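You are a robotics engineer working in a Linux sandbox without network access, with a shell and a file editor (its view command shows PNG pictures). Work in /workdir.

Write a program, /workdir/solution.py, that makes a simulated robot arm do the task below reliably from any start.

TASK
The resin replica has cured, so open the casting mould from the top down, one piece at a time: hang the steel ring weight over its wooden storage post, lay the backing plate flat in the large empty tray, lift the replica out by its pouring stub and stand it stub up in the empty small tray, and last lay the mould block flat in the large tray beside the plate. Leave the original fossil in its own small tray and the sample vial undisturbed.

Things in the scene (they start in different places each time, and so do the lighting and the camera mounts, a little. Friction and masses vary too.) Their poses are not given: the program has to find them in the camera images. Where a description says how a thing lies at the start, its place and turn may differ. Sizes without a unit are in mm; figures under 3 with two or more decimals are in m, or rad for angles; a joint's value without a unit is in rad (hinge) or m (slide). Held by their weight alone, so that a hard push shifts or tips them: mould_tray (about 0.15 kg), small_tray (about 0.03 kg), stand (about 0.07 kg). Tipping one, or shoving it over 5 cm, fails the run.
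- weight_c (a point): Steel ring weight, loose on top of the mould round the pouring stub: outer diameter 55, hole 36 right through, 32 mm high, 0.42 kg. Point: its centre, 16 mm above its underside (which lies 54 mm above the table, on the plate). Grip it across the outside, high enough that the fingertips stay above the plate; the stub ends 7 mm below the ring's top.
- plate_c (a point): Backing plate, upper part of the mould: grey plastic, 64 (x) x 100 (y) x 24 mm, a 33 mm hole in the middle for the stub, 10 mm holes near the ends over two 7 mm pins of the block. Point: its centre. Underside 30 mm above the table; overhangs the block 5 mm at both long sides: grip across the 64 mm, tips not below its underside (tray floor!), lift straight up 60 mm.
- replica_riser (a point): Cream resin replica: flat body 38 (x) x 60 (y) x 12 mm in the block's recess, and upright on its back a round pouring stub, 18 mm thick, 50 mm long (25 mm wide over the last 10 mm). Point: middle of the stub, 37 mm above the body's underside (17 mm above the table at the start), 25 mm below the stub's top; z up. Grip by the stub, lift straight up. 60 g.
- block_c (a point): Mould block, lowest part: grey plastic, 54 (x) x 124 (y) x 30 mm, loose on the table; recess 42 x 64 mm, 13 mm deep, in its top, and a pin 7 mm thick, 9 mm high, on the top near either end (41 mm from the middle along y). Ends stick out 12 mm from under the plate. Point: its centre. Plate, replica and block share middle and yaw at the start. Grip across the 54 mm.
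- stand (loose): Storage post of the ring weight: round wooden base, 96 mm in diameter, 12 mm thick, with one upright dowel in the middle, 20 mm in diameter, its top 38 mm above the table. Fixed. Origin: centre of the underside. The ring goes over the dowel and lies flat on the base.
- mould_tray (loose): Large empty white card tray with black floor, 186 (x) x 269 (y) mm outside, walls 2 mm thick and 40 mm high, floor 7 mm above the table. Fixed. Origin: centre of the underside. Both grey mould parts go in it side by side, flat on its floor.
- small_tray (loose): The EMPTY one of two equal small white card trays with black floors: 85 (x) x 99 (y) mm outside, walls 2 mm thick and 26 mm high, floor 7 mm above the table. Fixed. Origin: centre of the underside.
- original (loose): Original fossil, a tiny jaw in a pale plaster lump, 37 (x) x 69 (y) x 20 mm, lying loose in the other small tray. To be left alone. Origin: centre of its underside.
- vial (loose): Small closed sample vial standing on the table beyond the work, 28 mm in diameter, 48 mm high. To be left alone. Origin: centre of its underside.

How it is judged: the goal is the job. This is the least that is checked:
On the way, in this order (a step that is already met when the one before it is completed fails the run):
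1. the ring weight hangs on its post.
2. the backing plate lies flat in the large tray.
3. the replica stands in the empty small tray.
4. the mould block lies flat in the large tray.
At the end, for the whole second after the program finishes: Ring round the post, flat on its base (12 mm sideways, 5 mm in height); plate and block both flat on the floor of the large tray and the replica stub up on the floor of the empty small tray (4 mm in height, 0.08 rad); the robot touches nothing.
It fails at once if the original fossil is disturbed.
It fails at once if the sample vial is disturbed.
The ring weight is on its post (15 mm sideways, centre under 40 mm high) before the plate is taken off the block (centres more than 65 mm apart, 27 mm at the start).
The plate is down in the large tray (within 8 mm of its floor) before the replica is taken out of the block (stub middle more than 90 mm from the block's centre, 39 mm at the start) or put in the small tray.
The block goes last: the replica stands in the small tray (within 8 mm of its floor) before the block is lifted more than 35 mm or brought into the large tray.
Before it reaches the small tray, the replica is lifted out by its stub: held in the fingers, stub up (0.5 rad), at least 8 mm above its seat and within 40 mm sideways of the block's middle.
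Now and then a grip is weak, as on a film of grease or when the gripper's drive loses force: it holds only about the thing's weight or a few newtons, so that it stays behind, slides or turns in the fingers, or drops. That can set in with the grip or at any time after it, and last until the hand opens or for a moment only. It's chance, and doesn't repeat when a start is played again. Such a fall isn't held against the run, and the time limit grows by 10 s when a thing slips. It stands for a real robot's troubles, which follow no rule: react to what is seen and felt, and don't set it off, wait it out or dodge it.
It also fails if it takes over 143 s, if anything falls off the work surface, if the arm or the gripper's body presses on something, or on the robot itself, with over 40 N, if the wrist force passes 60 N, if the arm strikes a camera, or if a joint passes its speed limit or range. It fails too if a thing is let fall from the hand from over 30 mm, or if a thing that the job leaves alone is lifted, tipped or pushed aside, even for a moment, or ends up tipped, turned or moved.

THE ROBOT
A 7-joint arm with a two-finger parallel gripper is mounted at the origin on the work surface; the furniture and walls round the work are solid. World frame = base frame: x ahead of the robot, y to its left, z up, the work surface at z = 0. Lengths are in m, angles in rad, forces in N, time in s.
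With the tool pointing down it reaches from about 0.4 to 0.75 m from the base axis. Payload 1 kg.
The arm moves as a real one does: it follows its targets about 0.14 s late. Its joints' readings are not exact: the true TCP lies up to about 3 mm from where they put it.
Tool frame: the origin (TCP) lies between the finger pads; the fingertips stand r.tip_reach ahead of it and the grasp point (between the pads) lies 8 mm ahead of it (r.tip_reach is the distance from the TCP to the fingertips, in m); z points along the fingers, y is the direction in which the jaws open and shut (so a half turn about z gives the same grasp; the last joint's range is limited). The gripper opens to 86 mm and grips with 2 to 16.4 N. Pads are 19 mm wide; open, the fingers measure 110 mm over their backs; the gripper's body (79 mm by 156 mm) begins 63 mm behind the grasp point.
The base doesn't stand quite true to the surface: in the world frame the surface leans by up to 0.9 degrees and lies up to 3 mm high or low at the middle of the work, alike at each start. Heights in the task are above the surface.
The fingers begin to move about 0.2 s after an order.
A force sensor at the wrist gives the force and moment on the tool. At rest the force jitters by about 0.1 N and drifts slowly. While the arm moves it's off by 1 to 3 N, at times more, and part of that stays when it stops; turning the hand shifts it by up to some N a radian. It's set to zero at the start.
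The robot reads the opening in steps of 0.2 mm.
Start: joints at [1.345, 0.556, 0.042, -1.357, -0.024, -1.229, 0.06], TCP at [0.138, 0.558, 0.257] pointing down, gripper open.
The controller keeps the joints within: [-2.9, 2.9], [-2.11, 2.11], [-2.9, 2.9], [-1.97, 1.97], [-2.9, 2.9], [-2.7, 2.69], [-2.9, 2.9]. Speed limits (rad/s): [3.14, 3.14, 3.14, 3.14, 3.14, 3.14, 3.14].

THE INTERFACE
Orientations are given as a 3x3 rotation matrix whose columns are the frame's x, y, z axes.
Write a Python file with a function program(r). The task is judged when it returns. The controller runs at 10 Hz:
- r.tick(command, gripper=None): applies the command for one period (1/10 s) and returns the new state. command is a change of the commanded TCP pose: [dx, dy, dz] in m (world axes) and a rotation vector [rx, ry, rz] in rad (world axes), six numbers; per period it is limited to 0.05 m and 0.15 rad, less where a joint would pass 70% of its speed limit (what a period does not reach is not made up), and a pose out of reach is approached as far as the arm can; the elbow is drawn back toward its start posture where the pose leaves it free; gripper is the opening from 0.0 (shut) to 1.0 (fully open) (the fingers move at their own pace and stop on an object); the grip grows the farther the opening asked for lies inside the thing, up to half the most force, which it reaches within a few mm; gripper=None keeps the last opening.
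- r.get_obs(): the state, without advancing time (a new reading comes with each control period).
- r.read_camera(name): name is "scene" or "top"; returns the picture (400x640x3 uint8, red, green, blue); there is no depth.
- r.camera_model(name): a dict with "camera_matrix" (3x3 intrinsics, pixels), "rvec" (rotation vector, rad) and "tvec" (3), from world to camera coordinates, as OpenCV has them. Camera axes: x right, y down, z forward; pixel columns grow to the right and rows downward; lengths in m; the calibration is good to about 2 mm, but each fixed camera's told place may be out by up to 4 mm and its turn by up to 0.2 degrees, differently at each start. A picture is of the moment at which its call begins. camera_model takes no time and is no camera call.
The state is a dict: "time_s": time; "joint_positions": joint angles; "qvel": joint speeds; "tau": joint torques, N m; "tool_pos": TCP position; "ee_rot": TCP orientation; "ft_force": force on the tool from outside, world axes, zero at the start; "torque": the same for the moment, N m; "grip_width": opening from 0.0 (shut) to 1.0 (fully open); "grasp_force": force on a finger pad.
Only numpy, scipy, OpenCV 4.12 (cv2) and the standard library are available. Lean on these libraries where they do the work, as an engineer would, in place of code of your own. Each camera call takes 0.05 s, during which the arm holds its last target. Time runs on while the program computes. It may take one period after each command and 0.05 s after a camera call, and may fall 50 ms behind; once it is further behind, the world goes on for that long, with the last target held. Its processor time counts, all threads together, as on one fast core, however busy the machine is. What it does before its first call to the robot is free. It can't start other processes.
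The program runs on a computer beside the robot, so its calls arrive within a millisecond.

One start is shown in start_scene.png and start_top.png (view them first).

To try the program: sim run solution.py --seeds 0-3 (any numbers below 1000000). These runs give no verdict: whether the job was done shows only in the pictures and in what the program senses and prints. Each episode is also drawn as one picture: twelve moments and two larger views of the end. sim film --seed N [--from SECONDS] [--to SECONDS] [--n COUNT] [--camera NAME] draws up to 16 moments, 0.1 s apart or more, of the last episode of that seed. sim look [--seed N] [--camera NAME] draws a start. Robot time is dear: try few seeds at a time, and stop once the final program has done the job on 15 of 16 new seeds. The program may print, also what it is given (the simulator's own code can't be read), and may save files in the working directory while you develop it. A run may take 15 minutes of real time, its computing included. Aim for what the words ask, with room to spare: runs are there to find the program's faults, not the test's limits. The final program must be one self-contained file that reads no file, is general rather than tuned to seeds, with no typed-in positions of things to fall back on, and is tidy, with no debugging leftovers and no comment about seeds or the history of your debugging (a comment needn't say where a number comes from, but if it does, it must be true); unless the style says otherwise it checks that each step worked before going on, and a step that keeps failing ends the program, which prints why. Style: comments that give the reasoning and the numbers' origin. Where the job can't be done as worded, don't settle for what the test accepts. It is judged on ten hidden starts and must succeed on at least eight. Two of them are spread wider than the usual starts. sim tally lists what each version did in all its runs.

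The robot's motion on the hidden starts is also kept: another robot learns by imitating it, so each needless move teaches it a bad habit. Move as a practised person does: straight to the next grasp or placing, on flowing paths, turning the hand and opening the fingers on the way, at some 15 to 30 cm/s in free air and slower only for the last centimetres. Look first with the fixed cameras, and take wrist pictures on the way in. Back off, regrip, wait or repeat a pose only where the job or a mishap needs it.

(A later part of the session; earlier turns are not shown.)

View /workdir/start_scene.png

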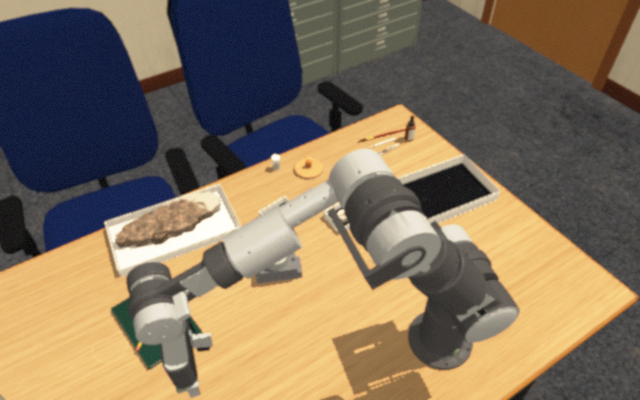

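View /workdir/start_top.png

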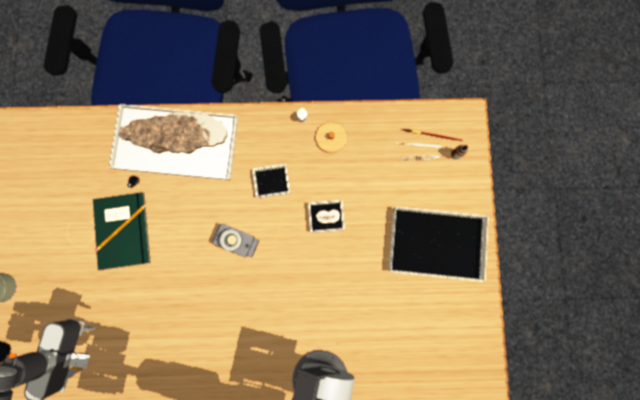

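```bash
cd /workdir && wc -l solution.py && sed -n 1,520p solution.py
```

```bash
cd /workdir && sed -n 521,1100p solution.py
```

```text
1089 solution.py
"""Open the casting mould from the top down: ring weight, backing plate, replica, block.

The top camera finds everything before the arm moves. Its told place can be some millimetres out, so the
first grips measure that error by touch. Each piece is set down by feel and looked at afterwards, when the
arm no longer hides it. A piece that slips away is found again with both cameras and picked up as it lies.

Lengths are in m (shapes are written in mm, as in the task). Poses of things are kept as the top camera
gives them, with z above the table; Job.to_robot turns them into places for the arm.
"""
from dataclasses import dataclass
from itertools import product

import cv2
import numpy as np
from scipy.interpolate import BPoly
from scipy.optimize import least_squares
from scipy.spatial.distance import cdist
from scipy.spatial.transform import Rotation

cv2.setNumThreads(1)
MM = 1e-3
EX, EY, UP = np.eye(3)


class Failed(Exception):
    """The job cannot go on."""


class Mishap(Exception):
    """A piece needs another try. `near` says where to look for it; None if it has not left its place."""

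    def __init__(self, piece, why, near=None):
        super().__init__(f"the {piece.name} {why}")
        self.piece, self.near = piece, near


def turn(vector):
    return Rotation.from_rotvec(vector).as_matrix()


def rot_z(yaw):
    return turn(yaw * UP)


def azimuth(p):
    return np.arctan2(p[..., 1], p[..., 0])


def wrap(angle):
    return (angle + np.pi) % (2 * np.pi) - np.pi


def tilt(R):
    """Angle of a frame's z axis from the vertical, up or down."""
    return np.arccos(np.clip(np.abs(R[..., 2, 2]), 0, 1))


def apart(a, b):
    return np.linalg.norm(a[:2] - b[:2])


# ------------------------------------------------------------------------------------------------ shapes
# A shape is a list of flat faces: (outlines, outward normal, name of the shade it is painted in).

def box(width, length):
    return np.array([[1, 1], [-1, 1], [-1, -1], [1, -1]]) * [width / 2, length / 2] * MM


def disc(diameter, y=0, sides=16):
    a = np.linspace(0, 2 * np.pi, sides, endpoint=False)
    return (np.c_[np.cos(a), np.sin(a)] * diameter / 2 + [0, y]) * MM


def flat(outlines, z, shade, facing=1):
    return [([np.c_[o, np.full(len(o), z * MM)] for o in outlines], facing * UP, shade)]


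def prism(outline, z0, z1, name, hole=None):
    outlines = [outline] if hole is None else [outline, hole[::-1]]
    faces = flat(outlines, z0, f"{name} underside", -1) + flat(outlines, z1, f"{name} top")
    for k, (low, high) in enumerate(zip(faces[0][0], faces[1][0])):
        for i in range(len(low)):
            # Each side of a box catches the light in its own way; a round wall gets one shade.
            faces.append(([np.array([low[i - 1], low[i], high[i], high[i - 1]])], np.cross(low[i] - low[i - 1], UP),
                          f"{name} wall {k} {i if len(low) == 4 else ''}"))
    return faces


def tray_shape(width, length, height, name):
    inside = box(width - 4, length - 4)
    return prism(box(width, length), 0, height, name, inside) + flat([inside], FLOOR / MM, f"{name} floor")


FLOOR, POST_BASE, DOWEL_TOP = 7 * MM, 12 * MM, 38 * MM
POST = prism(disc(96, sides=24), 0, 12, "base") + prism(disc(20), 12, 38, "dowel")
VIAL = prism(disc(28), 0, 48, "vial")
LARGE_TRAY, SMALL_TRAY = (186, 269, 40), (85, 99, 26)
LARGE_INSIDE = np.array([91, 132]) * MM    # half sizes between the walls
SMALL_INSIDE = np.array([40, 47]) * MM


@dataclass(eq=False)
class Thing:
    """A shape and its pose; p is the middle of its underside."""
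    faces: list
    R: np.ndarray
    p: np.ndarray

    def posed(self, R, p):
        return Thing(self.faces, R, p)

    def corners(self):
        return np.vstack([outline for face in self.faces for outline in face[0]]) @ self.R.T + self.p


@dataclass(eq=False)
class Piece(Thing):
    name: str
    width: float        # between the pads
    height: float
    grip: float         # height of the grasp point above the underside
    round: bool         # can be gripped from any side
    two_sided: bool     # may lie either way up
    rim: tuple          # width and grip height when only one long side is gripped, a finger in the middle
    seated: bool = True
    done: bool = False
    mishaps: int = 0


def make_pieces():
    """The pieces, top down, at their heights in the closed mould.

    The fingertips reach 11 mm past the grasp point. That leaves them 8 mm above the underside of ring and
    block and 7 mm above the plate's, and puts the pads on the middle of the stub, below its wide head."""
    ring = prism(disc(55), 0, 32, "ring", disc(36))
    plate = prism(box(64, 100), 0, 24, "plate", disc(33))
    block = (prism(box(54, 124), 0, 30, "block", box(42, 64)) + flat([box(42, 64)], 17, "recess")
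             + flat([box(42, 64)], 0, "block underside", -1))
    for y in (-41, 41):
        plate += flat([disc(10, y)], 24.2, "pin hole") + flat([disc(10, y)], -0.2, "pin hole", -1)
        block += prism(disc(7, y, sides=6), 30, 39, "pin")
    replica = prism(box(38, 60), 0, 12, "body") + prism(disc(18), 12, 52, "stub") + prism(disc(25), 52, 62, "head")
    return [Piece(faces, np.eye(3), seat * MM * UP, name, width * MM, height * MM, grip * MM, is_round, two_sided, rim)
            for name, faces, seat, width, height, grip, is_round, two_sided, rim in [
                ("ring", ring, 54, 55, 32, 19, True, True, None),
                ("plate", plate, 30, 64, 24, 18, False, True, (17 * MM, 18 * MM)),
                ("replica", replica, 17, 18, 62, 37, True, False, None),
                ("block", block, 0, 54, 30, 19, False, False, (6 * MM, 30 * MM))]]


# ------------------------------------------------------------------------------------------------ seeing
# Maps of the table have 2 mm cells (a top camera pixel is about 3 mm) and cover the arm's reach ahead.

CELL, CORNER, GRID = 2 * MM, np.array([0.10, -0.65]), (380, 650)
SUBPIXELS = 3
BLUR = 0.9      # softness of the pictures, in pixels


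def cell_xy(cell):
    return CORNER + CELL * np.asarray(cell, float)


def xy_cell(points):
    return np.clip(np.round((points[..., :2] - CORNER) / CELL).astype(np.int32), 0, np.array(GRID, np.int32) - 1)


def radii(reach):
    steps = np.arange(-int(reach / CELL), int(reach / CELL) + 1) * CELL
    return np.hypot(steps[:, None], steps)


def mean_over(image, mask):
    return cv2.filter2D(image, -1, mask.astype(np.float32) / mask.sum())


def spread_over(image, mask):
    return np.sqrt(np.maximum(mean_over(image * image, mask) - mean_over(image, mask) ** 2, 0))


def peak(score):
    _, best, _, cell = cv2.minMaxLoc(score)
    return best, cell_xy(cell)


def warmth(image):
    """Red against blue: high for wood, low for grey, and little changed by shadow."""
    return np.log((image[..., 0] + 8) / (image[..., 2] + 8))


def height_map(things):
    heights = np.zeros(GRID[::-1], np.float32)
    tops = [[o @ t.R.T + t.p for o in outlines] for t in things for outlines, normal, _ in t.faces
            if (t.R @ normal)[2] > 0.3 * np.linalg.norm(normal)]
    for top in sorted(tops, key=lambda outlines: outlines[0][:, 2].max()):
        cv2.fillPoly(heights, [xy_cell(o) for o in top], float(top[0][:, 2].max()))
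    return heights


class View:
    """One picture, with the camera's model and the arm's joints at that moment."""

    def __init__(self, r, camera="top"):
        model = r.camera_model(camera)
        self.arm = arm_spine(r.get_obs()["joint_positions"])
        self.image = r.read_camera(camera).astype(np.float32)
        self.K = np.asarray(model["camera_matrix"])
        self.R, self.t = turn(np.ravel(model["rvec"])), np.ravel(model["tvec"])
        self.news = None
        self.wood = np.median(self.plan(0.0, step=8).reshape(-1, 3), axis=0)

    @property
    def eye(self):
        return -self.R.T @ self.t

    def project(self, points):
        q = (points @ self.R.T + self.t) @ self.K.T
        return q[..., :2] / q[..., 2:]

    def plan(self, z, step=1, image=None):
        """The picture redrawn as a map of the level z."""
        cells = [[CELL * step, 0, CORNER[0]], [0, CELL * step, CORNER[1]], [0, 0, 1]]
        H = self.K @ np.c_[self.R[:, :2], self.R[:, 2] * z + self.t] @ cells
        return cv2.warpPerspective(self.image if image is None else image, H, (GRID[0] // step, GRID[1] // step),
                                   flags=cv2.INTER_LINEAR | cv2.WARP_INVERSE_MAP, borderMode=cv2.BORDER_REPLICATE)

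    def arm_cover(self, arm=None):
        """Mask of the pixels that the arm may hide."""
        cover, arm = np.zeros(self.image.shape[:2], np.uint8), self.arm if arm is None else arm
        sizes = arm[:, 3] * self.K[0, 0] / (arm[:, :3] @ self.R[2] + self.t[2])
        for pixel, size in zip(self.project(arm[:, :3]), sizes):
            cv2.circle(cover, pixel.astype(int).tolist(), int(size), 1, -1)
        return cover

    def outline_cover(self, things):
        cover = np.zeros(self.image.shape[:2], np.uint8)
        for thing in things:
            cv2.fillConvexPoly(cover, cv2.convexHull(np.round(self.project(thing.corners())).astype(np.int32)), 1)
        return cover

    def hidden(self, things, arm=None):
        """The share of these things that the arm may hide."""
        cover = self.outline_cover(things) > 0
        return self.arm_cover(arm)[cover].mean() if cover.any() else 1.0

    def compare(self, before, known, trays):
        """Set `news`: 1 where a piece has appeared since the view `before`, 0 where none has, and NaN where
        that cannot be told: on pale things, under the arm, on the `known` things and on the trays' walls."""
        bright, was_bright = self.image.max(axis=2), before.image.max(axis=2)
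        was_dark = was_bright < 0.4 * before.wood.max()
        was_wood = ~was_dark & (warmth(before.image) > 0.7 * warmth(before.wood))
        # On black any piece is brighter. On wood even the cream resin is cooler by 0.15 or so; wood from
        # which a shadow has gone is a little cooler too, but much brighter.
        cooler = warmth(before.image) - warmth(self.image) - 0.3 * np.log((bright + 8) / (was_bright + 8)).clip(0)
        cooler -= np.median(cooler[was_wood])
        news = np.where(was_dark, (bright - was_bright - 30) / 40, (cooler - 0.05) / 0.1).clip(0, 1)
        bare = (warmth(self.image) > warmth(self.wood) - 0.05) | (bright < 0.3 * self.wood.max())
        news[bare & (news > 0.5)] = np.nan      # wood or floor where a tray has moved
        unclear = np.uint8(~(was_dark | was_wood)) | self.outline_cover(known) | self.arm_cover() | before.arm_cover()
        for tray in trays:
            edges = [outline @ tray.R.T + tray.p for face in tray.faces for outline in face[0]]
            cv2.polylines(unclear, [np.int32(self.project(edge) + 0.5) for edge in edges], True, 1, 2)
        self.news = np.where(cv2.dilate(unclear, np.ones((3, 3))), np.nan, news).astype(np.float32)


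class Patch:
    """A square of a picture, to be compared with drawings of things in front of the `scenery`."""

    def __init__(self, view, centre, radius, scenery=()):
        half = int(radius * view.K[0, 0] / np.linalg.norm(view.eye - centre))
        middle = np.round(view.project(centre))
        self.view, self.size, self.shades = view, 2 * half + 1, {}
        shift = (half + 0.5 - middle) * SUBPIXELS - 0.5
        self.K = np.array([[SUBPIXELS, 0, shift[0]], [0, SUBPIXELS, shift[1]], [0, 0, 1]]) @ view.K
        # Shadows are not drawn. They only scale the wood's colour, so that direction counts for less.
        along = view.wood / np.linalg.norm(view.wood)
        pixels = cv2.getRectSubPix(view.image, (self.size, self.size), tuple(middle))
        self.open = cv2.getRectSubPix(view.arm_cover(), (self.size, self.size), tuple(middle)) == 0
        self.seen = pixels[self.open] @ (np.eye(3) - 0.65 * np.outer(along, along))
        self.news = None if view.news is None else cv2.getRectSubPix(view.news, (self.size, self.size), tuple(middle))
        shape = (self.size * SUBPIXELS,) * 2
        self.nearness, self.labels = np.zeros(shape, np.float32), np.zeros(shape, np.uint8)
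        self.nearness, self.labels = self.draw(scenery)

    def draw(self, things):
        """Z-buffer drawing: the inverse depth and the shade's number at each subpixel."""
        nearness, labels = self.nearness.copy(), self.labels.copy()
        view, index = self.view, np.arange(len(labels), dtype=np.float32)
        for thing in things:
            eye, M = thing.R.T @ (view.eye - thing.p), self.K @ view.R @ thing.R
            rays = np.linalg.inv(M)
            for outlines, normal, shade in thing.faces:
                gap = normal @ (outlines[0][0] - eye)
                if gap >= 0:
                    continue
                pixels = [q[:, :2] / q[:, 2:] for q in ((o - eye) @ M.T for o in outlines)]
                x, y, w, h = cv2.boundingRect(pixels[0].astype(np.float32))
                rows, columns = slice(max(y, 0), max(y + h + 1, 0)), slice(max(x, 0), max(x + w + 1, 0))
                inside = np.zeros_like(labels[rows, columns])
                if inside.size:
                    cv2.fillPoly(inside, [np.int32(q * 16 + 0.5) for q in pixels], 1, shift=4,
                                 offset=(-16 * columns.start, -16 * rows.start))
                    a, b, c = (normal @ rays / gap).tolist()
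                    near = a * index[columns] + (b * index[rows, None] + c)
                    front = (near > nearness[rows, columns]) & inside.view(bool)
                    np.copyto(nearness[rows, columns], near, where=front)
                    labels[rows, columns][front] = self.shades.setdefault(shade, len(self.shades) + 1)
        return nearness, labels

    def misfit(self, things):
        """Drawing minus picture. The lighting is unknown, so each shade takes the colour that fits best."""
        def soft(mask):
            share = cv2.resize(mask, (self.size, self.size), interpolation=cv2.INTER_AREA) / np.float32(255)
            return cv2.GaussianBlur(share, (5, 5), BLUR)[self.open]

        labels = self.draw(things)[1]
        A = np.array([soft(cv2.compare(labels, int(i), cv2.CMP_EQ)) for i in np.flatnonzero(np.bincount(labels.ravel()))], float)
        colours = np.linalg.solve(A @ A.T + 0.01 * np.eye(len(A)), A @ self.seen)
        misfit = (A.T @ colours - self.seen).ravel()
        if self.news is None:
            return misfit
        outline = soft(cv2.compare(labels, self.labels, cv2.CMP_NE)) - self.news[self.open]
        return np.r_[misfit, 120 * np.nan_to_num(outline)]     # free of shadows, so it outweighs the colours


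NOISE = 5.0     # misfit in grey levels beyond which a pixel counts less and less (grain, shadow, clutter)


def mismatch(patches, things):
    return sum(np.sum(np.hypot(patch.misfit(things), NOISE) - NOISE) for patch in patches)


def fit(patches, things_at, steps, rounds=6):
    """The numbers x, starting from zero, for which things_at(x) looks most like the patches."""
    def misfit(u):
        things = things_at(u * steps)
        return np.concatenate([patch.misfit(things) for patch in patches])

    def slopes(u):
        return np.stack([(misfit(u + d) - misfit(u - d)) / 2 for d in np.eye(len(u))], axis=1)

    return steps * least_squares(misfit, np.zeros(len(steps)), slopes, loss="soft_l1", f_scale=NOISE,
                                 x_scale=5.0, xtol=0.02, ftol=0.003, max_nfev=rounds).x


def slid(things, x):
    """Things that share a middle, shifted by x[:2] and turned about the vertical by x[2]."""
    return [thing.posed(rot_z(x[2]) @ thing.R, thing.p + [x[0], x[1], 0]) for thing in things]


SLIDE_STEPS = np.array([MM, MM, 0.02])      # about a third of a pixel each


def fit_shift(view, thing, radius, scenery=()):
    patch = Patch(view, thing.p + 12 * MM * UP, radius, scenery)
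    return np.r_[fit([patch], lambda x: slid([thing], np.r_[x, 0]), SLIDE_STEPS[:2]), 0]


def find_mould(view, pieces):
    """Set the poses of the pieces in the closed mould."""
    ring = pieces[0]
    # Seen from above the ring is a target: bright stub, dark gap, bright ring. True matches score 0.7 or
    # more in normalised correlation, anything else on the table under 0.35.
    grey, d = view.plan(ring.p[2] + ring.height).mean(axis=2), radii(31 * MM)
    target = np.select([d < 12.5 * MM, d < 18 * MM, d < 27.5 * MM], [1, -1, 1], -0.3).astype(np.float32)
    target, inside = cv2.GaussianBlur(target, (0, 0), 1.3), d < 31 * MM
    target = (target - target[inside].mean()) * inside
    target /= np.sqrt(inside.sum() * (target ** 2).sum())
    score, xy = peak(cv2.filter2D(grey, -1, target) / np.hypot(spread_over(grey, inside), NOISE))
    if score < 0.4:
        raise Failed("the mould is not to be seen")
    patches = [Patch(view, np.r_[xy, 40 * MM], 85 * MM)]
    rough = min((slid(pieces, np.r_[xy, yaw]) for yaw in np.arange(12) * np.pi / 12),
                key=lambda mould: mismatch(patches, mould))

    def mould_at(x):    # the ring lies loose, so it has a shift of its own
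        return slid(rough[:1], np.r_[x[3:], x[2]]) + slid(rough[1:], x)

    x = fit(patches, mould_at, np.r_[SLIDE_STEPS, MM, MM])
    for piece, found in zip(pieces, mould_at(x)):
        piece.R, piece.p = found.R, found.p


SCORES = []  # DEV
def find_post(view):
    """The dowel is a spot of warmer colour on an even ground. Bottles and brushes can look like that too,
    but only the post has an edge all round it at the radius of its base."""
    warm, d = warmth(view.plan(33 * MM)), radii(40 * MM)
    dowel, base = d < 8 * MM, (d > 18 * MM) & (d < 40 * MM)
    spots = (mean_over(warm, dowel) - mean_over(warm, base)) / (spread_over(warm, base) + 0.05)
    candidates = []
    for _ in range(6):
        score, xy = peak(spots)
        cv2.circle(spots, xy_cell(xy).tolist(), int(30 * MM / CELL), 0, -1)
        u, v = view.project(np.array([np.c_[xy + disc(size, sides=24), np.full(24, POST_BASE)]
                                      for size in (82, 92, 100, 110)])).astype(np.float32).T
        across = cv2.remap(view.image, u, v, cv2.INTER_LINEAR)
        candidates.append((score * np.percentile(np.ptp(across, axis=1).max(axis=1), 25), xy))
    score, xy = max(candidates, key=lambda candidate: candidate[0])
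    SCORES.append(sorted(c[0] for c in candidates)[-2:])  # DEV
    if score < 25:      # posts score 65 or more
        raise Failed("the post is not to be seen")
    post = Thing(POST, np.eye(3), np.r_[xy, 0])
    post.p += fit_shift(view, post, 58 * MM)
    return post


def find_trays(view, size):
    """Trays of this size by their dark floors, darkest middle first, each with its middle's brightness."""
    # The floor's outline is cut by the rim on the near side only, so its middle shows at half height.
    image = view.plan((FLOOR + size[2] * MM) / 2) / view.wood.max()
    bright, blue = image.max(axis=2), np.ascontiguousarray(image[..., 2])
    found = []
    # Glare lightens a floor and shadow darkens the wood, so levels are tried until all have shown. Glare is
    # weakest in blue, where the white rim still parts the floor from the wood.
    for channel, level in [*product([bright], (0.45, 0.35, 0.55, 0.25, 0.65)), *product([blue], (0.4, 0.5, 0.6))]:
        for outline in cv2.findContours(np.uint8(channel < level), cv2.RETR_LIST, cv2.CHAIN_APPROX_SIMPLE)[0]:
            if cv2.contourArea(outline, oriented=True) > -100:      # specks, and the outlines of holes
                continue
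            centre, sides, degrees = cv2.minAreaRect(outline)
            walls = np.array(size[:2]) * MM - np.sort(sides) * CELL
            if (0 < walls.min() and walls.max() < 22 * MM
                    and cv2.contourArea(cv2.convexHull(outline)) > 0.9 * np.prod(sides)
                    and all(apart(cell_xy(centre), tray.p) > 40 * MM for tray, _ in found)):
                R, p = rot_z(np.radians(degrees + 90 * (sides[0] > sides[1]))), np.r_[cell_xy(centre), 0]
                found.append((Thing(tray_shape(*size, f"tray at {p}"), R, p),
                              cv2.getRectSubPix(blue, (15, 15), centre).mean()))
        if len(found) >= (2 if size is SMALL_TRAY else 1):
            break
    return sorted(found, key=lambda entry: entry[1])


def find_vial(view):
    """The white cap is the one small spot that is bluer than everything round it."""
    blue, d = view.plan(48 * MM)[..., 2], radii(34 * MM)
    rim = ((d > 24 * MM) & (d < 34 * MM)).astype(np.uint8)
    return Thing(VIAL, np.eye(3), np.r_[peak(mean_over(blue, d < 11 * MM) - cv2.dilate(blue, rim))[1], 0])


def new_spots(view):
    """Middles of the spots of the view's `news` that are as large as a piece, the largest first."""
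    spots = view.plan(20 * MM, image=np.uint8(view.news > 0.5))
    spots = cv2.dilate(cv2.morphologyEx(spots, cv2.MORPH_OPEN, np.ones((4, 4))), np.ones((11, 11)))
    _, _, stats, middles = cv2.connectedComponentsWithStats(spots)
    areas = stats[1:, cv2.CC_STAT_AREA] * CELL ** 2
    return [np.r_[cell_xy(middles[1 + i]), 0] for i in np.argsort(-areas)[:3] if areas[i] > (40 * MM) ** 2]


def search(piece, views, spot, scenery):
    """The piece's most likely pose near `spot`; None if nothing there looks like it."""
    heights, middle = height_map(scenery), piece.height / 2 * UP
    corners = piece.posed(np.eye(3), -middle).corners()
    radius, random = np.linalg.norm(corners, axis=1).max(), np.random.default_rng(0)
    centre = np.r_[spot[:2], heights[tuple(xy_cell(spot)[::-1])] / 2 + 20 * MM]
    patches = [Patch(view, centre, radius + 35 * MM, scenery) for view in views]

    def resting(R, xy, ground):
        """The piece with its middle over xy and its lowest corner at the height `ground`."""
        return piece.posed(R, np.r_[xy, ground - (corners @ R[2]).min()] - R @ middle)

    def guess(lean):
        R = rot_z(random.uniform(0, 2 * np.pi)) @ turn(lean * EX) @ rot_z(random.integers(2) * np.pi / 2)
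        xy = spot[:2] + random.normal(0, random.choice([2, 7]) * MM, 2)
        below = heights[tuple(xy_cell(corners @ R[:2].T * random.uniform(0.3, 1) + xy).T[::-1])]
        return R, xy, np.percentile(below, random.choice([25, 75]), method="nearest")

    def refine(pose, seen, rounds, free_height=False):
        def moved(x):
            return turn(x[:3]) @ pose[0], pose[1] + x[3:5], pose[2] + x[5:].sum()
        steps = np.repeat([0.05, 1.5 * MM], [3, 2 + free_height])
        return moved(fit(seen, lambda x: [resting(*moved(x))], steps, rounds))

    def ranked(poses, seen):
        return sorted(poses, key=lambda pose: mismatch(seen, [resting(*pose)]))

    # It is as it was, flat, leaning on something or on its side. The top view alone narrows each case down.
    starts = [(piece.R, spot[:2], piece.corners()[:, 2].min())]
    for lean, number in ((0.0, 30), (0.5, 50), (1.7, 70)):
        starts += ranked([guess(lean) for _ in range(number)], patches[:1])[:2]
    pose = refine(ranked([refine(pose, patches[:1], 6) for pose in starts], patches)[0], patches, 8)
    if len(views) > 1:      # two views can show that it rests on something unforeseen
        raised = refine(pose, patches, 6, free_height=True)
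        pose = raised if raised[2] > pose[2] + 6 * MM else pose
    found = resting(*pose)
    below = heights[tuple(xy_cell(found.corners()).T[::-1])]
    if tilt(found.R) < (0.1 if np.ptp(below) > 3 * MM else 0.7):     # within the fit's error, or nothing to lean on
        upright = rot_z(azimuth(found.R[:, 0])) @ turn(np.pi * EX * (found.R[2, 2] < 0))
        found = resting(upright, found.p[:2] + (found.R @ middle)[:2] * piece.two_sided, pose[2])
    # A true find lies on the news, where there is any, and accounts for a good part of the colours round it.
    news = views[0].news[views[0].outline_cover([found]) > 0]
    close_up = Patch(views[0], found.p + found.R @ middle, radius + 5 * MM, scenery)
    close_up.news = None
    ratio, stale = mismatch([close_up], [found]) / mismatch([close_up], []), np.mean(news < 0.3)
    print("  search", spot.round(3), len(views), found.p.round(4), found.R[:, 2].round(2), "ratio %.2f stale %.2f" % (ratio, stale))  # DEV
    return found if ratio < 0.85 and stale < 0.55 else None


# ------------------------------------------------------------------------------------------------ moving

TICK, STROKE = 0.1, 86 * MM
FAST, BRISK, SLOW, CREEP = 0.28, 0.14, 0.07, 0.022      # m/s; at CREEP a touch stays at some 10 N
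ACCELERATION, SWERVE = 0.7, 1.2     # m/s^2 along and across the path
TURN_RATE = 1.3                     # rad/s; the controller allows 1.5
NEAREST = 0.43                      # closer to the base the elbow nears its limit and the arm trails its target
GRASP_POINT = 8 * MM                # ahead of the TCP
SENSOR = 0.16                       # behind the TCP, from moment over force when one finger pushes
# Each joint's axis, the link that follows it (fitted to joint and TCP readings), a radius that encloses the
# link in the pictures, and how many lengths its housing reaches back past the joint.
LINKS = [(UP, (0, 0.094, 0.282), 0.12, 0), (EY, (0, 0, 0.453), 0.075, 0), (UP, (0, -0.073, 0), 0.09, 1),
         (-EY, (0, 0, 0.352), 0.07, 0), (UP, (0, -0.046, 0), 0.08, 0), (-EY, (0, 0, 0.290), 0.09, 0)]
LOOK_OUT, LOOK_JOINTS = np.array([0.47, 0, 0.16]), [0.48, 0, -1.86, 0, -0.8]     # TCP and joints 2 to 6, standing aside


def arm_spine(joints):
    """Balls (x, y, z, radius) that enclose the arm, from the base to the TCP."""
    R, p, balls = np.eye(3), np.zeros(3), []
    for (axis, link, radius, back), angle in zip(LINKS, joints):
        R = R @ turn(axis * angle)
        balls.extend(np.linspace(np.r_[p - back * R @ link, radius], np.r_[p + R @ link, radius], 10))
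        p = p + R @ link
    return np.array(balls)
```

```text


def table(p):
    """Height of the table in the arm's frame: the lean of the base, measured by touch at six places."""
    return -1.75 * MM + 0.0098 * (p[0] - 0.5) + 0.0017 * p[1]


def pointing_down(yaw):
    return rot_z(yaw) @ np.diag([1.0, -1.0, -1.0])


def twist(R, p):
    """The hand's turn about its own axis against the arm's plane: roughly the last joint's angle."""
    return wrap(np.arctan2(R[..., 1, 0] + R[..., 0, 1], R[..., 0, 0] - R[..., 1, 1]) - azimuth(p))


def effort(R0, p0, R1, p1):
    """Cost of the hand pose (R1, p1) coming from (R0, p0): turning, tilting and nearing the arm's limits."""
    turning = np.abs(twist(R1, p1) + azimuth(p1) - twist(R0, p0) - azimuth(p0))
    wrist = np.linalg.norm((p1 - LINKS[-1][1][2] * R1[..., 2])[..., :2], axis=-1)
    lean = np.arccos(np.clip(-R1[..., 2, 2], -1, 1))
    return (turning + 0.3 * np.abs(twist(R1, p1)) + 4 * lean ** 2 + 20 * (np.abs(twist(R1, p1)) > 2.3 - 0.8 * lean)
            + 100 * np.maximum(0, np.abs(wrist - 0.59) - 0.17))


def line(a, b, speed):
    """A leg of a path: points, speed, and whether the hand may turn on it."""
    return np.linspace(a, b, max(2, int(np.linalg.norm(b - a) / MM))), speed, False


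def lift(a, height):
    """Straight up. Joint friction draws the hand 4 mm towards the base early in a lift (seen in the TCP
    readings), as much as the play round the stub, so the target leans outwards by that much."""
    points = line(a, a + height * UP, BRISK)[0]
    lean = np.interp((points[:, 2] - a[2]) / min(height, 48 * MM), [0, 0.17, 0.5, 1], [0, 3.5, 3.3, 0]) * MM
    return points + np.outer(lean, rot_z(azimuth(a)) @ EX), BRISK, False


def arch(a, b, tops=None, reach=0.0, avoid=()):
    """A flowing way from a to b that leaves upwards and arrives downwards.

    It stays above the points `tops` that come within `reach`, and bows sideways just enough to keep off the
    base and the (place, distance) pairs in `avoid`."""
    span, length = b - a, apart(a, b)
    side = np.cross(UP, span) / max(length, MM)

    def curve(bow, rise, n=30):
        first, last = a + UP * max(0, rise - max(0, -span[2] - 40 * MM)), b + UP * rise
        points = [a, first, first + 0.15 * span + bow * side, last - 0.15 * span * [1, 1, 0] + bow * side, last, b]
        return BPoly(np.array(points)[:, None], [0, 1])(np.linspace(0, 1, n))

    def detour(bow):
        cost = abs(bow)
        for place, distance, weight in [(np.zeros(3), NEAREST, 30)] + [(*entry, 6) for entry in avoid]:
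            gap = np.linalg.norm((curve(bow, 0) - place)[:, :2], axis=1)
            cost += weight * max(0, min(distance, gap[0], gap[-1]) - gap.min())
        return cost

    bow = min(np.linspace(-0.5, 0.5, 21) * length, key=detour)
    for rise in min(30 * MM, 0.2 * length) + np.arange(0, 90, 15) * MM:
        way = curve(bow, rise)
        if tops is None or not np.any((cdist(way[:, :2], tops[:, :2]) < reach) & (way[:, 2:] < tops[:, 2])):
            break
    return curve(bow, rise, 120), FAST, True


def timed(legs, R0, R1, end_speed=0.0):
    """The hand's pose at each tick along the legs, as one movement within the limits of speed and acceleration."""
    points = np.vstack([leg[0] for leg in legs])
    limit, turning = (np.concatenate([np.full(len(leg[0]), leg[k]) for leg in legs]) for k in (1, 2))
    keep = np.r_[True, np.linalg.norm(np.diff(points, axis=0), axis=1) > 1e-7]
    points, limit, turning = points[keep], limit[keep], turning[keep]
    if len(points) < 3:
        return []
    ds = np.linalg.norm(np.diff(points, axis=0), axis=1)
    s, u = np.r_[0, np.cumsum(ds)], np.r_[0, np.cumsum(ds * turning[1:])]
    u /= max(u[-1], 1e-9)
    share, rotation = 0.4 * u + 0.6 * u * u * (3 - 2 * u), Rotation.from_matrix(R1 @ R0.T).as_rotvec()
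    sweep = np.linalg.norm(rotation * [2, 2, 1])      # tilting the hand swings the whole arm, so it counts double
    bend = np.linalg.norm(np.gradient(np.gradient(points, s, axis=0), s, axis=0), axis=1)
    v = np.minimum.reduce([limit, np.sqrt(SWERVE / (bend + 1e-6)).clip(SLOW),
                           TURN_RATE / (sweep * np.gradient(share, s) + 1e-6)])
    v[0], v[-1] = 0.0, end_speed
    v = np.sqrt((v ** 2 + 2 * ACCELERATION * np.abs(s[:, None] - s)).min(axis=1))
    t = np.r_[0, np.cumsum(2 * ds / (v[1:] + v[:-1] + 1e-6))]
    return [(np.array([np.interp(when, t, c) for c in points.T]), turn(rotation * np.interp(when, t, share)) @ R0)
            for when in np.linspace(0, t[-1], int(np.ceil(t[-1] / TICK)) + 1)[1:]]


class Arm:
    """Keeps the commanded pose (p, R) and opening, and the recent wrist readings."""

    def __init__(self, r):
        self.r, self.state, self.readings = r, r.get_obs(), []
        self.p, self.R, self.opening = self.at.copy(), self.state["ee_rot"].copy(), STROKE

    @property
    def at(self):
        return self.state["tool_pos"]

    @property
    def width(self):
        return self.state["grip_width"] * STROKE

    @property
    def squeeze(self):
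        return self.state["grasp_force"]

    def tick(self, p=None, R=None, opening=None):
        p, R = self.p if p is None else p, self.R if R is None else R
        self.opening = float(np.clip(self.opening if opening is None else opening, 0, STROKE))
        self.state = self.r.tick(np.r_[p - self.p, Rotation.from_matrix(R @ self.R.T).as_rotvec()], self.opening / STROKE)
        self.p, self.R = p, R
        self.readings.append(np.r_[self.state["ft_force"], self.state["torque"]])

    def load(self, ticks=12):
        """Force and moment that have just come on. The sensor's zero wanders, so recent readings serve as zero."""
        return self.readings[-1] - np.median(self.readings[-ticks:], axis=0)

    def move(self, legs, R=None):
        for pose in timed(legs, self.R, self.R if R is None else R):
            self.tick(*pose)

    def line_up(self):
        """Let the arm catch up sideways before a tight descent; it trails far only near the ends of its reach."""
        for waited in range(8):
            if apart(self.at, self.p) < 6 * MM:
                return
            if waited == 4:     # what the controller could not reach it does not make up: ask for it again
                target, self.p = self.p, np.r_[self.at[:2], self.p[2]]
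                self.tick(target)
            self.tick()

    def resync(self):
        """At rest and free: take the pose reached as the commanded one, if a joint limit has parted them."""
        if np.linalg.norm(self.at - self.p) > 3 * MM or np.abs(self.state["ee_rot"] - self.R).max() > 0.02:
            self.p, self.R = self.at.copy(), self.state["ee_rot"].copy()

    def ease_off(self, opening=None):
        """Stop pressing down. Under load the joints read about 1.5 mm lower than the hand rests."""
        self.tick(np.r_[self.p[:2], self.at[2] + 1.5 * MM], opening=opening)

    def open_to(self, opening):
        for _ in range(10):
            if self.width > min(opening, STROKE) - 10 * MM and self.squeeze < 0.5:
                return
            self.tick(opening=opening)


# ------------------------------------------------------------------------------------------------ the job

CLEARANCE = 18 * MM     # over things on the way; a piece can slide about that far in the pads without dropping
FIRM = 6.0              # N on a pad; a full grip gives 8.2
OVERTRAVEL = 12 * MM    # asked for inside a piece: the full grip, yet fingers that slip off cannot catch the stub
TOUCH, BLOCKED = 2.5, 7.0       # N on the wrist; moving alone shakes it by up to 1.5
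TRIES = 6
# The part of the top camera's error that grows across the table and is alike at each start: a linear fit to
# where pieces were seen after being put down. It comes to 4 mm over the longest carry.
CAMERA_SKEW = np.array([[-2.1, -4.2, 0], [0, 4.7, 0], [0, 0, 0]]) * MM
DRIFT = np.array([1.7, -0.4, 0]) * MM       # mean TCP reading minus target at the end of a descent


@dataclass
class Grasp:
    hand: np.ndarray        # the hand's axes in the piece's frame
    tcp: np.ndarray         # the TCP in the piece's frame
    width: float
    opening: float


class Job:
    def __init__(self, r):
        self.r, self.first_view = r, View(r)
        self.pieces = self.ring, self.plate, self.replica, self.block = make_pieces()
        find_mould(self.first_view, self.pieces)
        self.closed_mould = [piece.posed(piece.R, piece.p) for piece in self.pieces]
        self.post, self.vial = find_post(self.first_view), find_vial(self.first_view)
        large, small = find_trays(self.first_view, LARGE_TRAY), find_trays(self.first_view, SMALL_TRAY)
        if not large or not small or small[0][1] > 0.55:      # the fossil's plaster is brighter than that
            raise Failed("the empty trays are not to be seen")
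        self.large, self.small, self.fossil_trays = large[0][0], small[0][0], [tray for tray, _ in small[1:]]
        # The camera's error on the table and its variance: 4 mm of place and 0.2 degrees from 1.4 m up.
        self.offset, self.doubt = np.zeros(3), np.diag([1.0, 1.0, 0.0]) * (4 * MM) ** 2
        self.arm, self.grasp = Arm(r), None

    def run(self):
        placed = None
        while True:
            piece = next((piece for piece in self.pieces if not piece.done), None)
            try:
                if piece is None:
                    self.arm.move([lift(self.arm.p, 70 * MM)])
                    return self.check(placed)
                self.place(piece, self.pick(piece, placed))
                placed = piece
            except Mishap as mishap:
                print(f"{self.arm.state['time_s']:.1f} s: {mishap}")
                placed = None
                self.recover(mishap)
                if all(piece.done for piece in self.pieces):
                    return

    # -------------------------------------------------------------------------------- what lies where

    def to_robot(self, p):
        return p + self.offset + CAMERA_SKEW @ (p - self.closed_mould[-1].p) + table(p) * UP

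    def scenery(self, *left_out):
        things = [self.post, self.vial, self.large, self.small, *self.fossil_trays, *self.pieces]
        return [thing for thing in things if thing not in left_out]

    def surface(self, *left_out):
        """The top of everything as points on a 2 mm grid, with a margin round the fossil and the vial."""
        keep_out = [Thing(prism(box(95, 109), 0, 32, ""), tray.R, tray.p) for tray in self.fossil_trays]
        keep_out.append(Thing(prism(disc(44), 0, 54, ""), self.vial.R, self.vial.p))
        heights = height_map(self.scenery(*left_out) + keep_out)
        rows, columns = np.nonzero(heights)
        return np.c_[cell_xy(np.c_[columns, rows]), heights[rows, columns]]

    def block_slot(self):
        """Where the block fits beside the plate, along the large tray's y; None if there is no room.

        Each side of the block needs 21 mm for an opened finger and 10 mm to spare."""
        need = self.block.width / 2 + 31 * MM
        taken = (self.plate.corners() - self.large.p) @ self.large.R[:, 1]
        slots = [y for y in (taken.min() - need, taken.max() + need) if abs(y) + need < LARGE_INSIDE[1]]
        return min(slots, key=abs, default=None)

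    def goal(self, piece):
        """The turns that the piece may have at its goal, and the place."""
        if piece is self.ring:
            yaws = azimuth(piece.R[:, 0]) + np.linspace(0, 2 * np.pi, 24, endpoint=False)
            return turn(np.outer(yaws, UP)), self.post.p + POST_BASE * UP
        if piece is self.replica:
            return self.small.R @ turn(np.outer([0, np.pi], UP)), self.small.p + FLOOR * UP
        # Plate and block lie across the tray. The plate takes the far end, so the block need not pass over it.
        R, p = self.large.R, self.large.p
        y = self.block_slot() if piece is self.block else -60 * MM * np.sign(R[:, 1] @ (self.closed_mould[-1].p - p))
        if y is None:
            raise Mishap(self.plate, "leaves no room for the block", self.plate.p)
        p = p + y * R[:, 1]
        p = p + R[:, 0] * np.sign(R[:, 0] @ p) * np.clip(NEAREST + 15 * MM - np.linalg.norm(p), 0, 12 * MM)
        return R @ turn(np.outer([-np.pi / 2, np.pi / 2], UP)), p + FLOOR * UP

    def at_goal(self, piece):
        """Whether the piece, as last seen, lies as the task asks (a lean on anything here is 0.19 rad or more)."""
        level = POST_BASE if piece is self.ring else FLOOR
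        if piece.R[2, 2] < np.cos(0.14) or abs(piece.p[2] - level) > 8 * MM:
            return False
        if piece is self.ring:      # flat on the base, it is either round the dowel or 37 mm from it
            return apart(piece.p, self.post.p) < 20 * MM
        tray, inside = (self.small, SMALL_INSIDE) if piece is self.replica else (self.large, LARGE_INSIDE)
        within = np.all(np.abs((piece.corners() - tray.p) @ tray.R)[:, :2] < inside + 6 * MM)
        return within and (piece is not self.plate or self.block_slot() is not None)

    # -------------------------------------------------------------------------------- looking again

    def refit(self, view, pieces):
        """Follow a small shift of upright pieces; False if they do not look like that any more."""
        patches = [Patch(view, pieces[-1].p + 20 * MM * UP, 80 * MM, self.scenery(*pieces))]
        x = fit(patches, lambda x: slid(pieces, x), SLIDE_STEPS, rounds=4)
        found = slid(pieces, x)
        ratio = mismatch(patches, found) / mismatch(patches, [])
        print("  refit", "+".join(p.name for p in pieces), "%.1f %.1f %.2f" % tuple(x / [MM, MM, 1]), "%.2f" % ratio, "at %.3f %.3f" % tuple(pieces[0].p[:2]), "off %.1f %.1f" % tuple(self.offset[:2] / MM), "mould %.3f %.3f" % tuple(self.closed_mould[-1].p[:2]))  # DEV
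        if np.linalg.norm(x[:2]) > 20 * MM or ratio > 0.75:
            return False
        for piece, thing in zip(pieces, found):
            piece.R, piece.p = thing.R, thing.p
        return True

    def follow_mould(self, view):
        """Gripping one piece can push the rest along."""
        rest = [piece for piece in self.pieces if piece.seated]
        if rest and not view.hidden(rest):
            self.refit(view, rest)

    def check(self, piece):
        """Look at a piece that touch says is in place, if the arm is out of the way."""
        view = View(self.r)
        if not view.hidden([piece]) and not (self.refit(view, [piece]) and self.at_goal(piece)):
            raise Mishap(piece, "does not lie as it was put", piece.p)

    def recover(self, mishap):
        piece = mishap.piece
        piece.done, piece.mishaps = False, piece.mishaps + 1
        self.arm.open_to(self.grasp.opening)
        if piece.mishaps >= TRIES:
            self.arm.move([lift(self.arm.p, 70 * MM)])
            raise Failed(f"{mishap}; that makes {TRIES} failed tries")
        if mishap.near is None:
            return
        for area in (Thing(prism(disc(260), 0, 40, ""), np.eye(3), mishap.near * [1, 1, 0]), None):
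            self.stand_aside(area)
< truncated lines 294-324 >
...rays(top, size):
                if apart(found.p, tray.p) < 50 * MM and not top.hidden([tray]):
                    if content.done:
                        content.p = content.p + found.p - tray.p
                    tray.R, tray.p = found.R, found.p
        if not self.ring.done and not top.hidden([self.post]):
            self.post.p = self.post.p + fit_shift(top, self.post, 70 * MM, self.scenery(piece, self.post))
        for other in self.pieces:
            if other.done and not top.hidden([other]):
                self.refit(top, [other])
        # Each camera has its own error; something that both see brings them into line.
        anchor = min([self.post, self.small, *self.fossil_trays], key=lambda thing: side.hidden([thing]))
        side.t = side.t + side.R @ fit_shift(side, anchor, 75 * MM, self.scenery(piece, anchor))
        top.compare(self.first_view, self.closed_mould + [other for other in self.pieces if other is not piece],
                    [self.large, self.small])
        # The nearest spot first. On the mould a piece shows no spot, so the place it came from counts as one.
        spots = new_spots(top)
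        spots += [spot for spot in (piece.p, near) if apart(spot, near) < 0.12 and all(apart(spot, s) > 40 * MM for s in spots)][:1]
        for spot in sorted(spots, key=lambda spot: apart(spot, near) + 0.2 * (spot is near or spot is piece.p)):
            there = piece.posed(piece.R, spot)
            views = [view for view in (top, side) if view.hidden([there]) < 0.3]
            found = top in views and search(piece, views, spot, self.scenery(piece))
            if found:
                break
        else:
            return False
        R, p = found.R, found.p
        if piece.two_sided and R[2, 2] < 0:
            R, p = R @ turn(np.pi * EY), p + piece.height * R[:, 2]
        piece.R, piece.p, piece.seated = R, p, False
        self.follow_mould(top)
        return True

    # -------------------------------------------------------------------------------- planning

    def travel(self, end, left_out, hang, reach=60 * MM, avoid=(), approach=UP, drop=35 * MM):
        """Legs from here to a point on the way `approach` above `end`, for a load that hangs `hang` below
        the TCP and spreads `reach` round it: up until it clears its surroundings, then in an arch."""
        tops = self.surface(*left_out)[::5] + (hang + CLEARANCE) * UP

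        def rise(p, least):
            close = np.linalg.norm((tops - p)[:, :2], axis=1) < reach + 25 * MM
            return max(least, tops[close, 2].max(initial=0) - p[2])

        start = self.arm.p
        up, over = rise(start, 0.0 if start[2] > 0.12 else 25 * MM), end + approach / approach[2] * rise(end, drop)
        if apart(start, end) < 15 * MM and approach[2] > 0.99:      # a second try at the same place
            return [(line(start, np.r_[end[:2], max(start[2], end[2] + drop)], BRISK)[0], BRISK, True)]
        return ([lift(start, up)] if up > MM else []) + [arch(start + up * UP, over, tops, reach, avoid)]

    def hand_at_goal(self, piece, goal, hand, tcp, R0, p0):
        """The easiest hand pose that puts the piece at its goal, and its cost."""
        turns, p = goal
        R, p = turns @ hand, p + turns @ tcp
        costs = effort(R0, p0, R, p)
        if piece is self.ring:      # unturned, the camera error along the pads cancels between mould and post
            costs += np.abs(wrap(twist(R, p) + azimuth(p) - twist(R0, p0) - azimuth(p0)))
        best = np.argmin(costs)
        return costs[best], R[best], p[best], turns[best]

    def choose_grasp(self, piece):
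        """The easiest grasp that leaves room for the fingers."""
        # In the mould the ring is gripped along the plate and the rest across it, so that the first two
        # grips measure the camera error both ways.
        yaws = np.array([0, np.pi]) + (0 if piece is self.ring else np.pi / 2)
        pitches, holds = [0.0], [(0.0, piece.grip * UP, piece.width, 28 * MM)]    # cost, grasp point, width, play
        if not piece.seated:
            if piece.R[2, 2] < (-0.5 if piece.round else 0.45):
                raise Failed(f"the {piece.name} has fallen over too far to be turned back")
            holds.append((2.0, piece.grip * UP, piece.width, 16 * MM))
            if piece.round:     # start from level jaws, so that any lean becomes a pitch of the hand
                level = piece.R.T @ np.cross(piece.R[:, 2] + 1e-6 * piece.R[:, 0], UP)
                yaws = azimuth(level) + np.pi / 2 + np.arange(0, 2 * np.pi, np.pi / (1 if tilt(piece.R) > 0.6 else 8))
            else:               # hard against a wall it can still be taken by its free side
                width, grip = piece.rim
                for sign in (-1, 1):
                    holds.append((3.0, piece.grip * UP + sign * 15 * MM * EY, piece.width, 28 * MM))
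                    holds.append((5.0, grip * UP + sign * (piece.width - width) / 2 * EX, width, 36 * MM - width))
            if tilt(piece.R) > 0.1:     # a piece on its side is taken and put down with the hand leaning half way
                pitches = [0.0, -0.4, 0.4] + piece.round * [-0.65, 0.65, -0.8, 0.8, -0.95, 0.95]
        options, goal = [], self.goal(piece)
        for yaw, pitch, (cost, point, width, play) in product(yaws, pitches, holds):
            hand = pointing_down(yaw) @ turn(pitch * EY)
            tcp = point + 4 * MM * abs(pitch) * UP - GRASP_POINT * hand[:, 2]     # a leaning fingertip hangs lower
            R, p = piece.R @ hand, piece.p + piece.R @ tcp
            cost += effort(self.arm.R, self.arm.p, R, p) + self.hand_at_goal(piece, goal, hand, tcp, R, p)[0]
            options.append((cost, Grasp(hand, tcp, width, min(STROKE, width + play))))
        options.sort(key=lambda option: option[0])
        if piece.seated:
            return options[0][1]
        points = (self.surface(piece) - piece.p) @ piece.R

        def hindrance(grasp):
            """How many surface points lie in the way of the fingers (19 by 12 mm) or the hand's body."""
            x, y, z = ((points - grasp.tcp) @ grasp.hand).T
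            fingers = ((np.abs(x) < 12 * MM) & (np.abs(y) < grasp.opening / 2 + 14 * MM)
                       & (np.abs(y) > grasp.width / 2 - 4 * MM) & (z < self.r.tip_reach + 2 * MM))
            body = (np.abs(x) < 44 * MM) & (np.abs(y) < 82 * MM) & (z < GRASP_POINT - 58 * MM)
            return np.count_nonzero(fingers | body)

        for cost, grasp in options:
            if cost < 25 and hindrance(grasp) < 4:
                print("  grasp cost %.1f hindrance %d tilt %.2f width %.0f" % (cost, hindrance(grasp), tilt(piece.R @ grasp.hand), grasp.width / MM))  # DEV
                return grasp
        raise Failed(f"the {piece.name} lies where the hand cannot take it")

    # -------------------------------------------------------------------------------- taking and putting

    def pick(self, piece, placed):
        arm = self.arm
        grasp = self.grasp = self.choose_grasp(piece)
        R = piece.R @ grasp.hand
        target = self.to_robot(piece.p + piece.R @ grasp.tcp)
        # No corner of a fingertip may touch the table.
        lowest = target[2] + self.r.tip_reach * R[2, 2] - 10 * MM * abs(R[2, 0]) - grasp.opening / 2 * abs(R[2, 1])
        target[2] += max(0, table(target) + 4 * MM - lowest)
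        legs = self.travel(target, (), self.r.tip_reach, approach=-R[:, 2])
        over, near, start = legs[-1][0][-1], target - 15 * MM * R[:, 2], arm.p
        speed = SLOW if piece.mishaps else BRISK    # after a mishap a finger may well land on the piece
        entry = piece.corners()[:, 2].max() + self.r.tip_reach
        for p, Q in timed(legs + [line(over, near, speed), line(near, target, SLOW)], arm.R, R):
            descending = apart(p, target) < apart(over, target) + 0.1 * MM and p[2] < min(over[2], arm.p[2])
            if descending and tilt(R) < 0.1 and p[2] < entry - 5 * MM <= arm.p[2]:
                arm.line_up()
            # The fingers change their opening once they are clear of the last piece.
            arm.tick(p, Q, grasp.opening if descending or apart(arm.at, start) > 20 * MM else None)
            if descending and arm.load()[2] > BLOCKED:
                arm.tick(arm.at - 10 * MM * R[:, 2])
                raise Mishap(piece, "is not where the fingers came down", piece.p)
        self.close(piece, grasp, placed)
        # The jaws have centred the piece; along the pads it is held wherever the hand came to rest.
        tcp = piece.R.T @ (arm.at - self.to_robot(piece.p))
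        grasp.tcp = tcp - grasp.hand[:, 1] * ((tcp - grasp.tcp) @ grasp.hand[:, 1])
        return grasp

    def close(self, piece, grasp, placed):
        """Close the fingers, and check the grip.

        While the piece's place is in doubt they close slowly: the opening at which one finger first touches
        tells how far off centre the hand is. The wrist moment shows that touch best (0.07 Nm is 0.4 N)."""
        arm, (along, jaw, _) = self.arm, self.arm.R.T
        feeling = not piece.seated or jaw @ self.doubt @ jaw > (2 * MM) ** 2
        shut = max(0.0, grasp.width - OVERTRAVEL)
        centre, aim = None, arm.p
        for n in range(25):
            before = arm.width
            arm.tick(aim, opening=max(shut, arm.opening - (4 if feeling else 10) * MM))
            if n == 0 and placed:       # the fingers take two ticks to start: time to look back
                self.check(placed)
            if arm.squeeze > FIRM or (n > 4 and before - arm.width < 0.5 * MM):
                break
            moment = arm.load(min(n + 1, 5))[3:] @ along
            if feeling and centre is None and n > 1 and abs(moment) > 0.07:
                step = -np.sign(moment) * jaw * max(0, (arm.width + before) / 2 - grasp.width) / 2
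                centre, aim = arm.at + step, aim + step
        arm.opening = shut
        print("  close", piece.name, "width %.1f squeeze %.1f" % (arm.width / MM, arm.squeeze), None if centre is None else round(step @ jaw / MM, 1))  # DEV
        if not -3 * MM < arm.width - grasp.width < 9 * MM:      # the stub's head is 7 mm wider than the stub
            raise Mishap(piece, "is not between the fingers", piece.p)
        if feeling and piece.seated:
            # Kalman update; touch and joint readings together are good to about 1.5 mm.
            error = ((arm.at if centre is None else centre) - self.to_robot(piece.p)) @ jaw
            gain = self.doubt @ jaw / (jaw @ self.doubt @ jaw + (1.5 * MM) ** 2)
            self.offset, self.doubt = self.offset + gain * error, self.doubt - np.outer(gain, jaw @ self.doubt)
            print("  error %.1f offset" % (error / MM), (self.offset / MM).round(1))  # DEV
        if arm.squeeze < FIRM:
            raise Mishap(piece, "is gripped too weakly")

    def place(self, piece, grasp):
        arm = self.arm
        _, R, p, R_piece = self.hand_at_goal(piece, self.goal(piece), grasp.hand, grasp.tcp, arm.R, arm.p)
        target, goal = self.to_robot(p) - DRIFT, p - R_piece @ grasp.tcp
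        # No load is carried over the fossil or the vial if a gentle bow avoids it.
        avoid = [(tray.p, 0.11) for tray in self.fossil_trays] + [(self.vial.p, 0.08)]
        corners = piece.corners()
        legs = self.travel(target, [piece], max(arm.at[2] - corners[:, 2].min(), grasp.tcp[2]),
                           max(50 * MM, np.linalg.norm((corners - piece.p)[:, :2], axis=1).max()), avoid)
        over, near = legs[-1][0][-1], target + 30 * MM * UP
        legs += [line(over, near, BRISK), line(near, target + 4 * MM * UP, SLOW)]
        start = arm.p
        for p, Q in timed(legs, arm.R, R, CREEP):
            descending = apart(p, target) < 0.1 * MM and p[2] < arm.p[2]
            if descending and p[2] < near[2] <= arm.p[2]:
                arm.line_up()
            arm.tick(p, Q)
            self.check_grip(piece, start)
            if descending and arm.load()[2] > BLOCKED:
                break
        piece.seated = False
        self.set_down(piece, target, start)
        if piece is self.ring:
            self.find_dowel(target, start)
        high = arm.at[2] - target[2]
        print("  touch", piece.name, "high %.1f" % (high / MM), "F %.1f" % arm.load()[2], "track %.1f %.1f" % tuple((arm.at - target - DRIFT)[:2] / MM))  # DEV
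        arm.ease_off(opening=arm.width + (30 if piece is self.replica else 18) * MM)
        piece.R, piece.p = R_piece, goal + (arm.at - target - DRIFT) * [1, 1, 0]
        self.follow_mould(View(self.r))
        arm.open_to(arm.opening)
        if abs(high) > 6 * MM:
            raise Mishap(piece, f"came down {high / MM:+.0f} mm from its proper height", piece.p)
        piece.done = True

    def set_down(self, piece, target, start):
        """Creep down to the touch. One that comes early may be a corner of a piece that has turned in the
        fingers, so it takes a firmer push, which lays the piece flat."""
        arm = self.arm
        zero = np.median(arm.readings[-12:], axis=0)[2]
        while arm.p[2] > target[2] - 10 * MM:
            if arm.readings[-1][2] - zero > (TOUCH if arm.at[2] < target[2] + 5 * MM else BLOCKED):
                return
            arm.tick(arm.p - CREEP * TICK * UP)
            self.check_grip(piece, start)

    def find_dowel(self, target, start):
        """If the ring rests on the dowel's top, step towards where the dowel pushes and try again."""
        arm = self.arm
        for _ in range(3):
            if arm.at[2] < target[2] + DOWEL_TOP - POST_BASE - 10 * MM:
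                return
            load = arm.load(25)
            force, lever = load[:3], arm.R[:, 2] * SENSOR - (arm.at[2] - DOWEL_TOP) * UP
            towards = np.cross(UP, load[3:] - np.cross(lever, force))
            step = 7 * MM * towards / np.linalg.norm(towards)
            print("  dowel", (arm.at[2] - target[2]) / MM, load.round(2), (step / MM).round(1))  # DEV
            above = np.r_[arm.p[:2], arm.at[2] + 10 * MM]
            arm.move([line(arm.p, above, SLOW), line(above, above + step, SLOW)])
            self.set_down(self.ring, target, start)

    def check_grip(self, piece, start):
        """Fingers that close in on nothing are empty. They get one more tick, in case the piece only turned."""
        arm, lost_at = self.arm, self.arm.at
        if arm.squeeze > 1 or arm.width > self.grasp.width - 3 * MM:
            return
        arm.tick()
        if arm.squeeze < 1:
            # Lost before the hand has risen much more than the pads' length, the piece has stayed behind.
            stayed = apart(lost_at, start) < 8 * MM and lost_at[2] - start[2] < piece.height - piece.grip + 30 * MM
            raise Mishap(piece, "has slipped from the fingers", None if stayed and piece.mishaps < 2 else lost_at)


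def program(r):
    try:
        Job(r).run()
        print("The mould is open and every piece is in its place.")
    except Failed as why:
        print(f"Stopped: {why}.")
```

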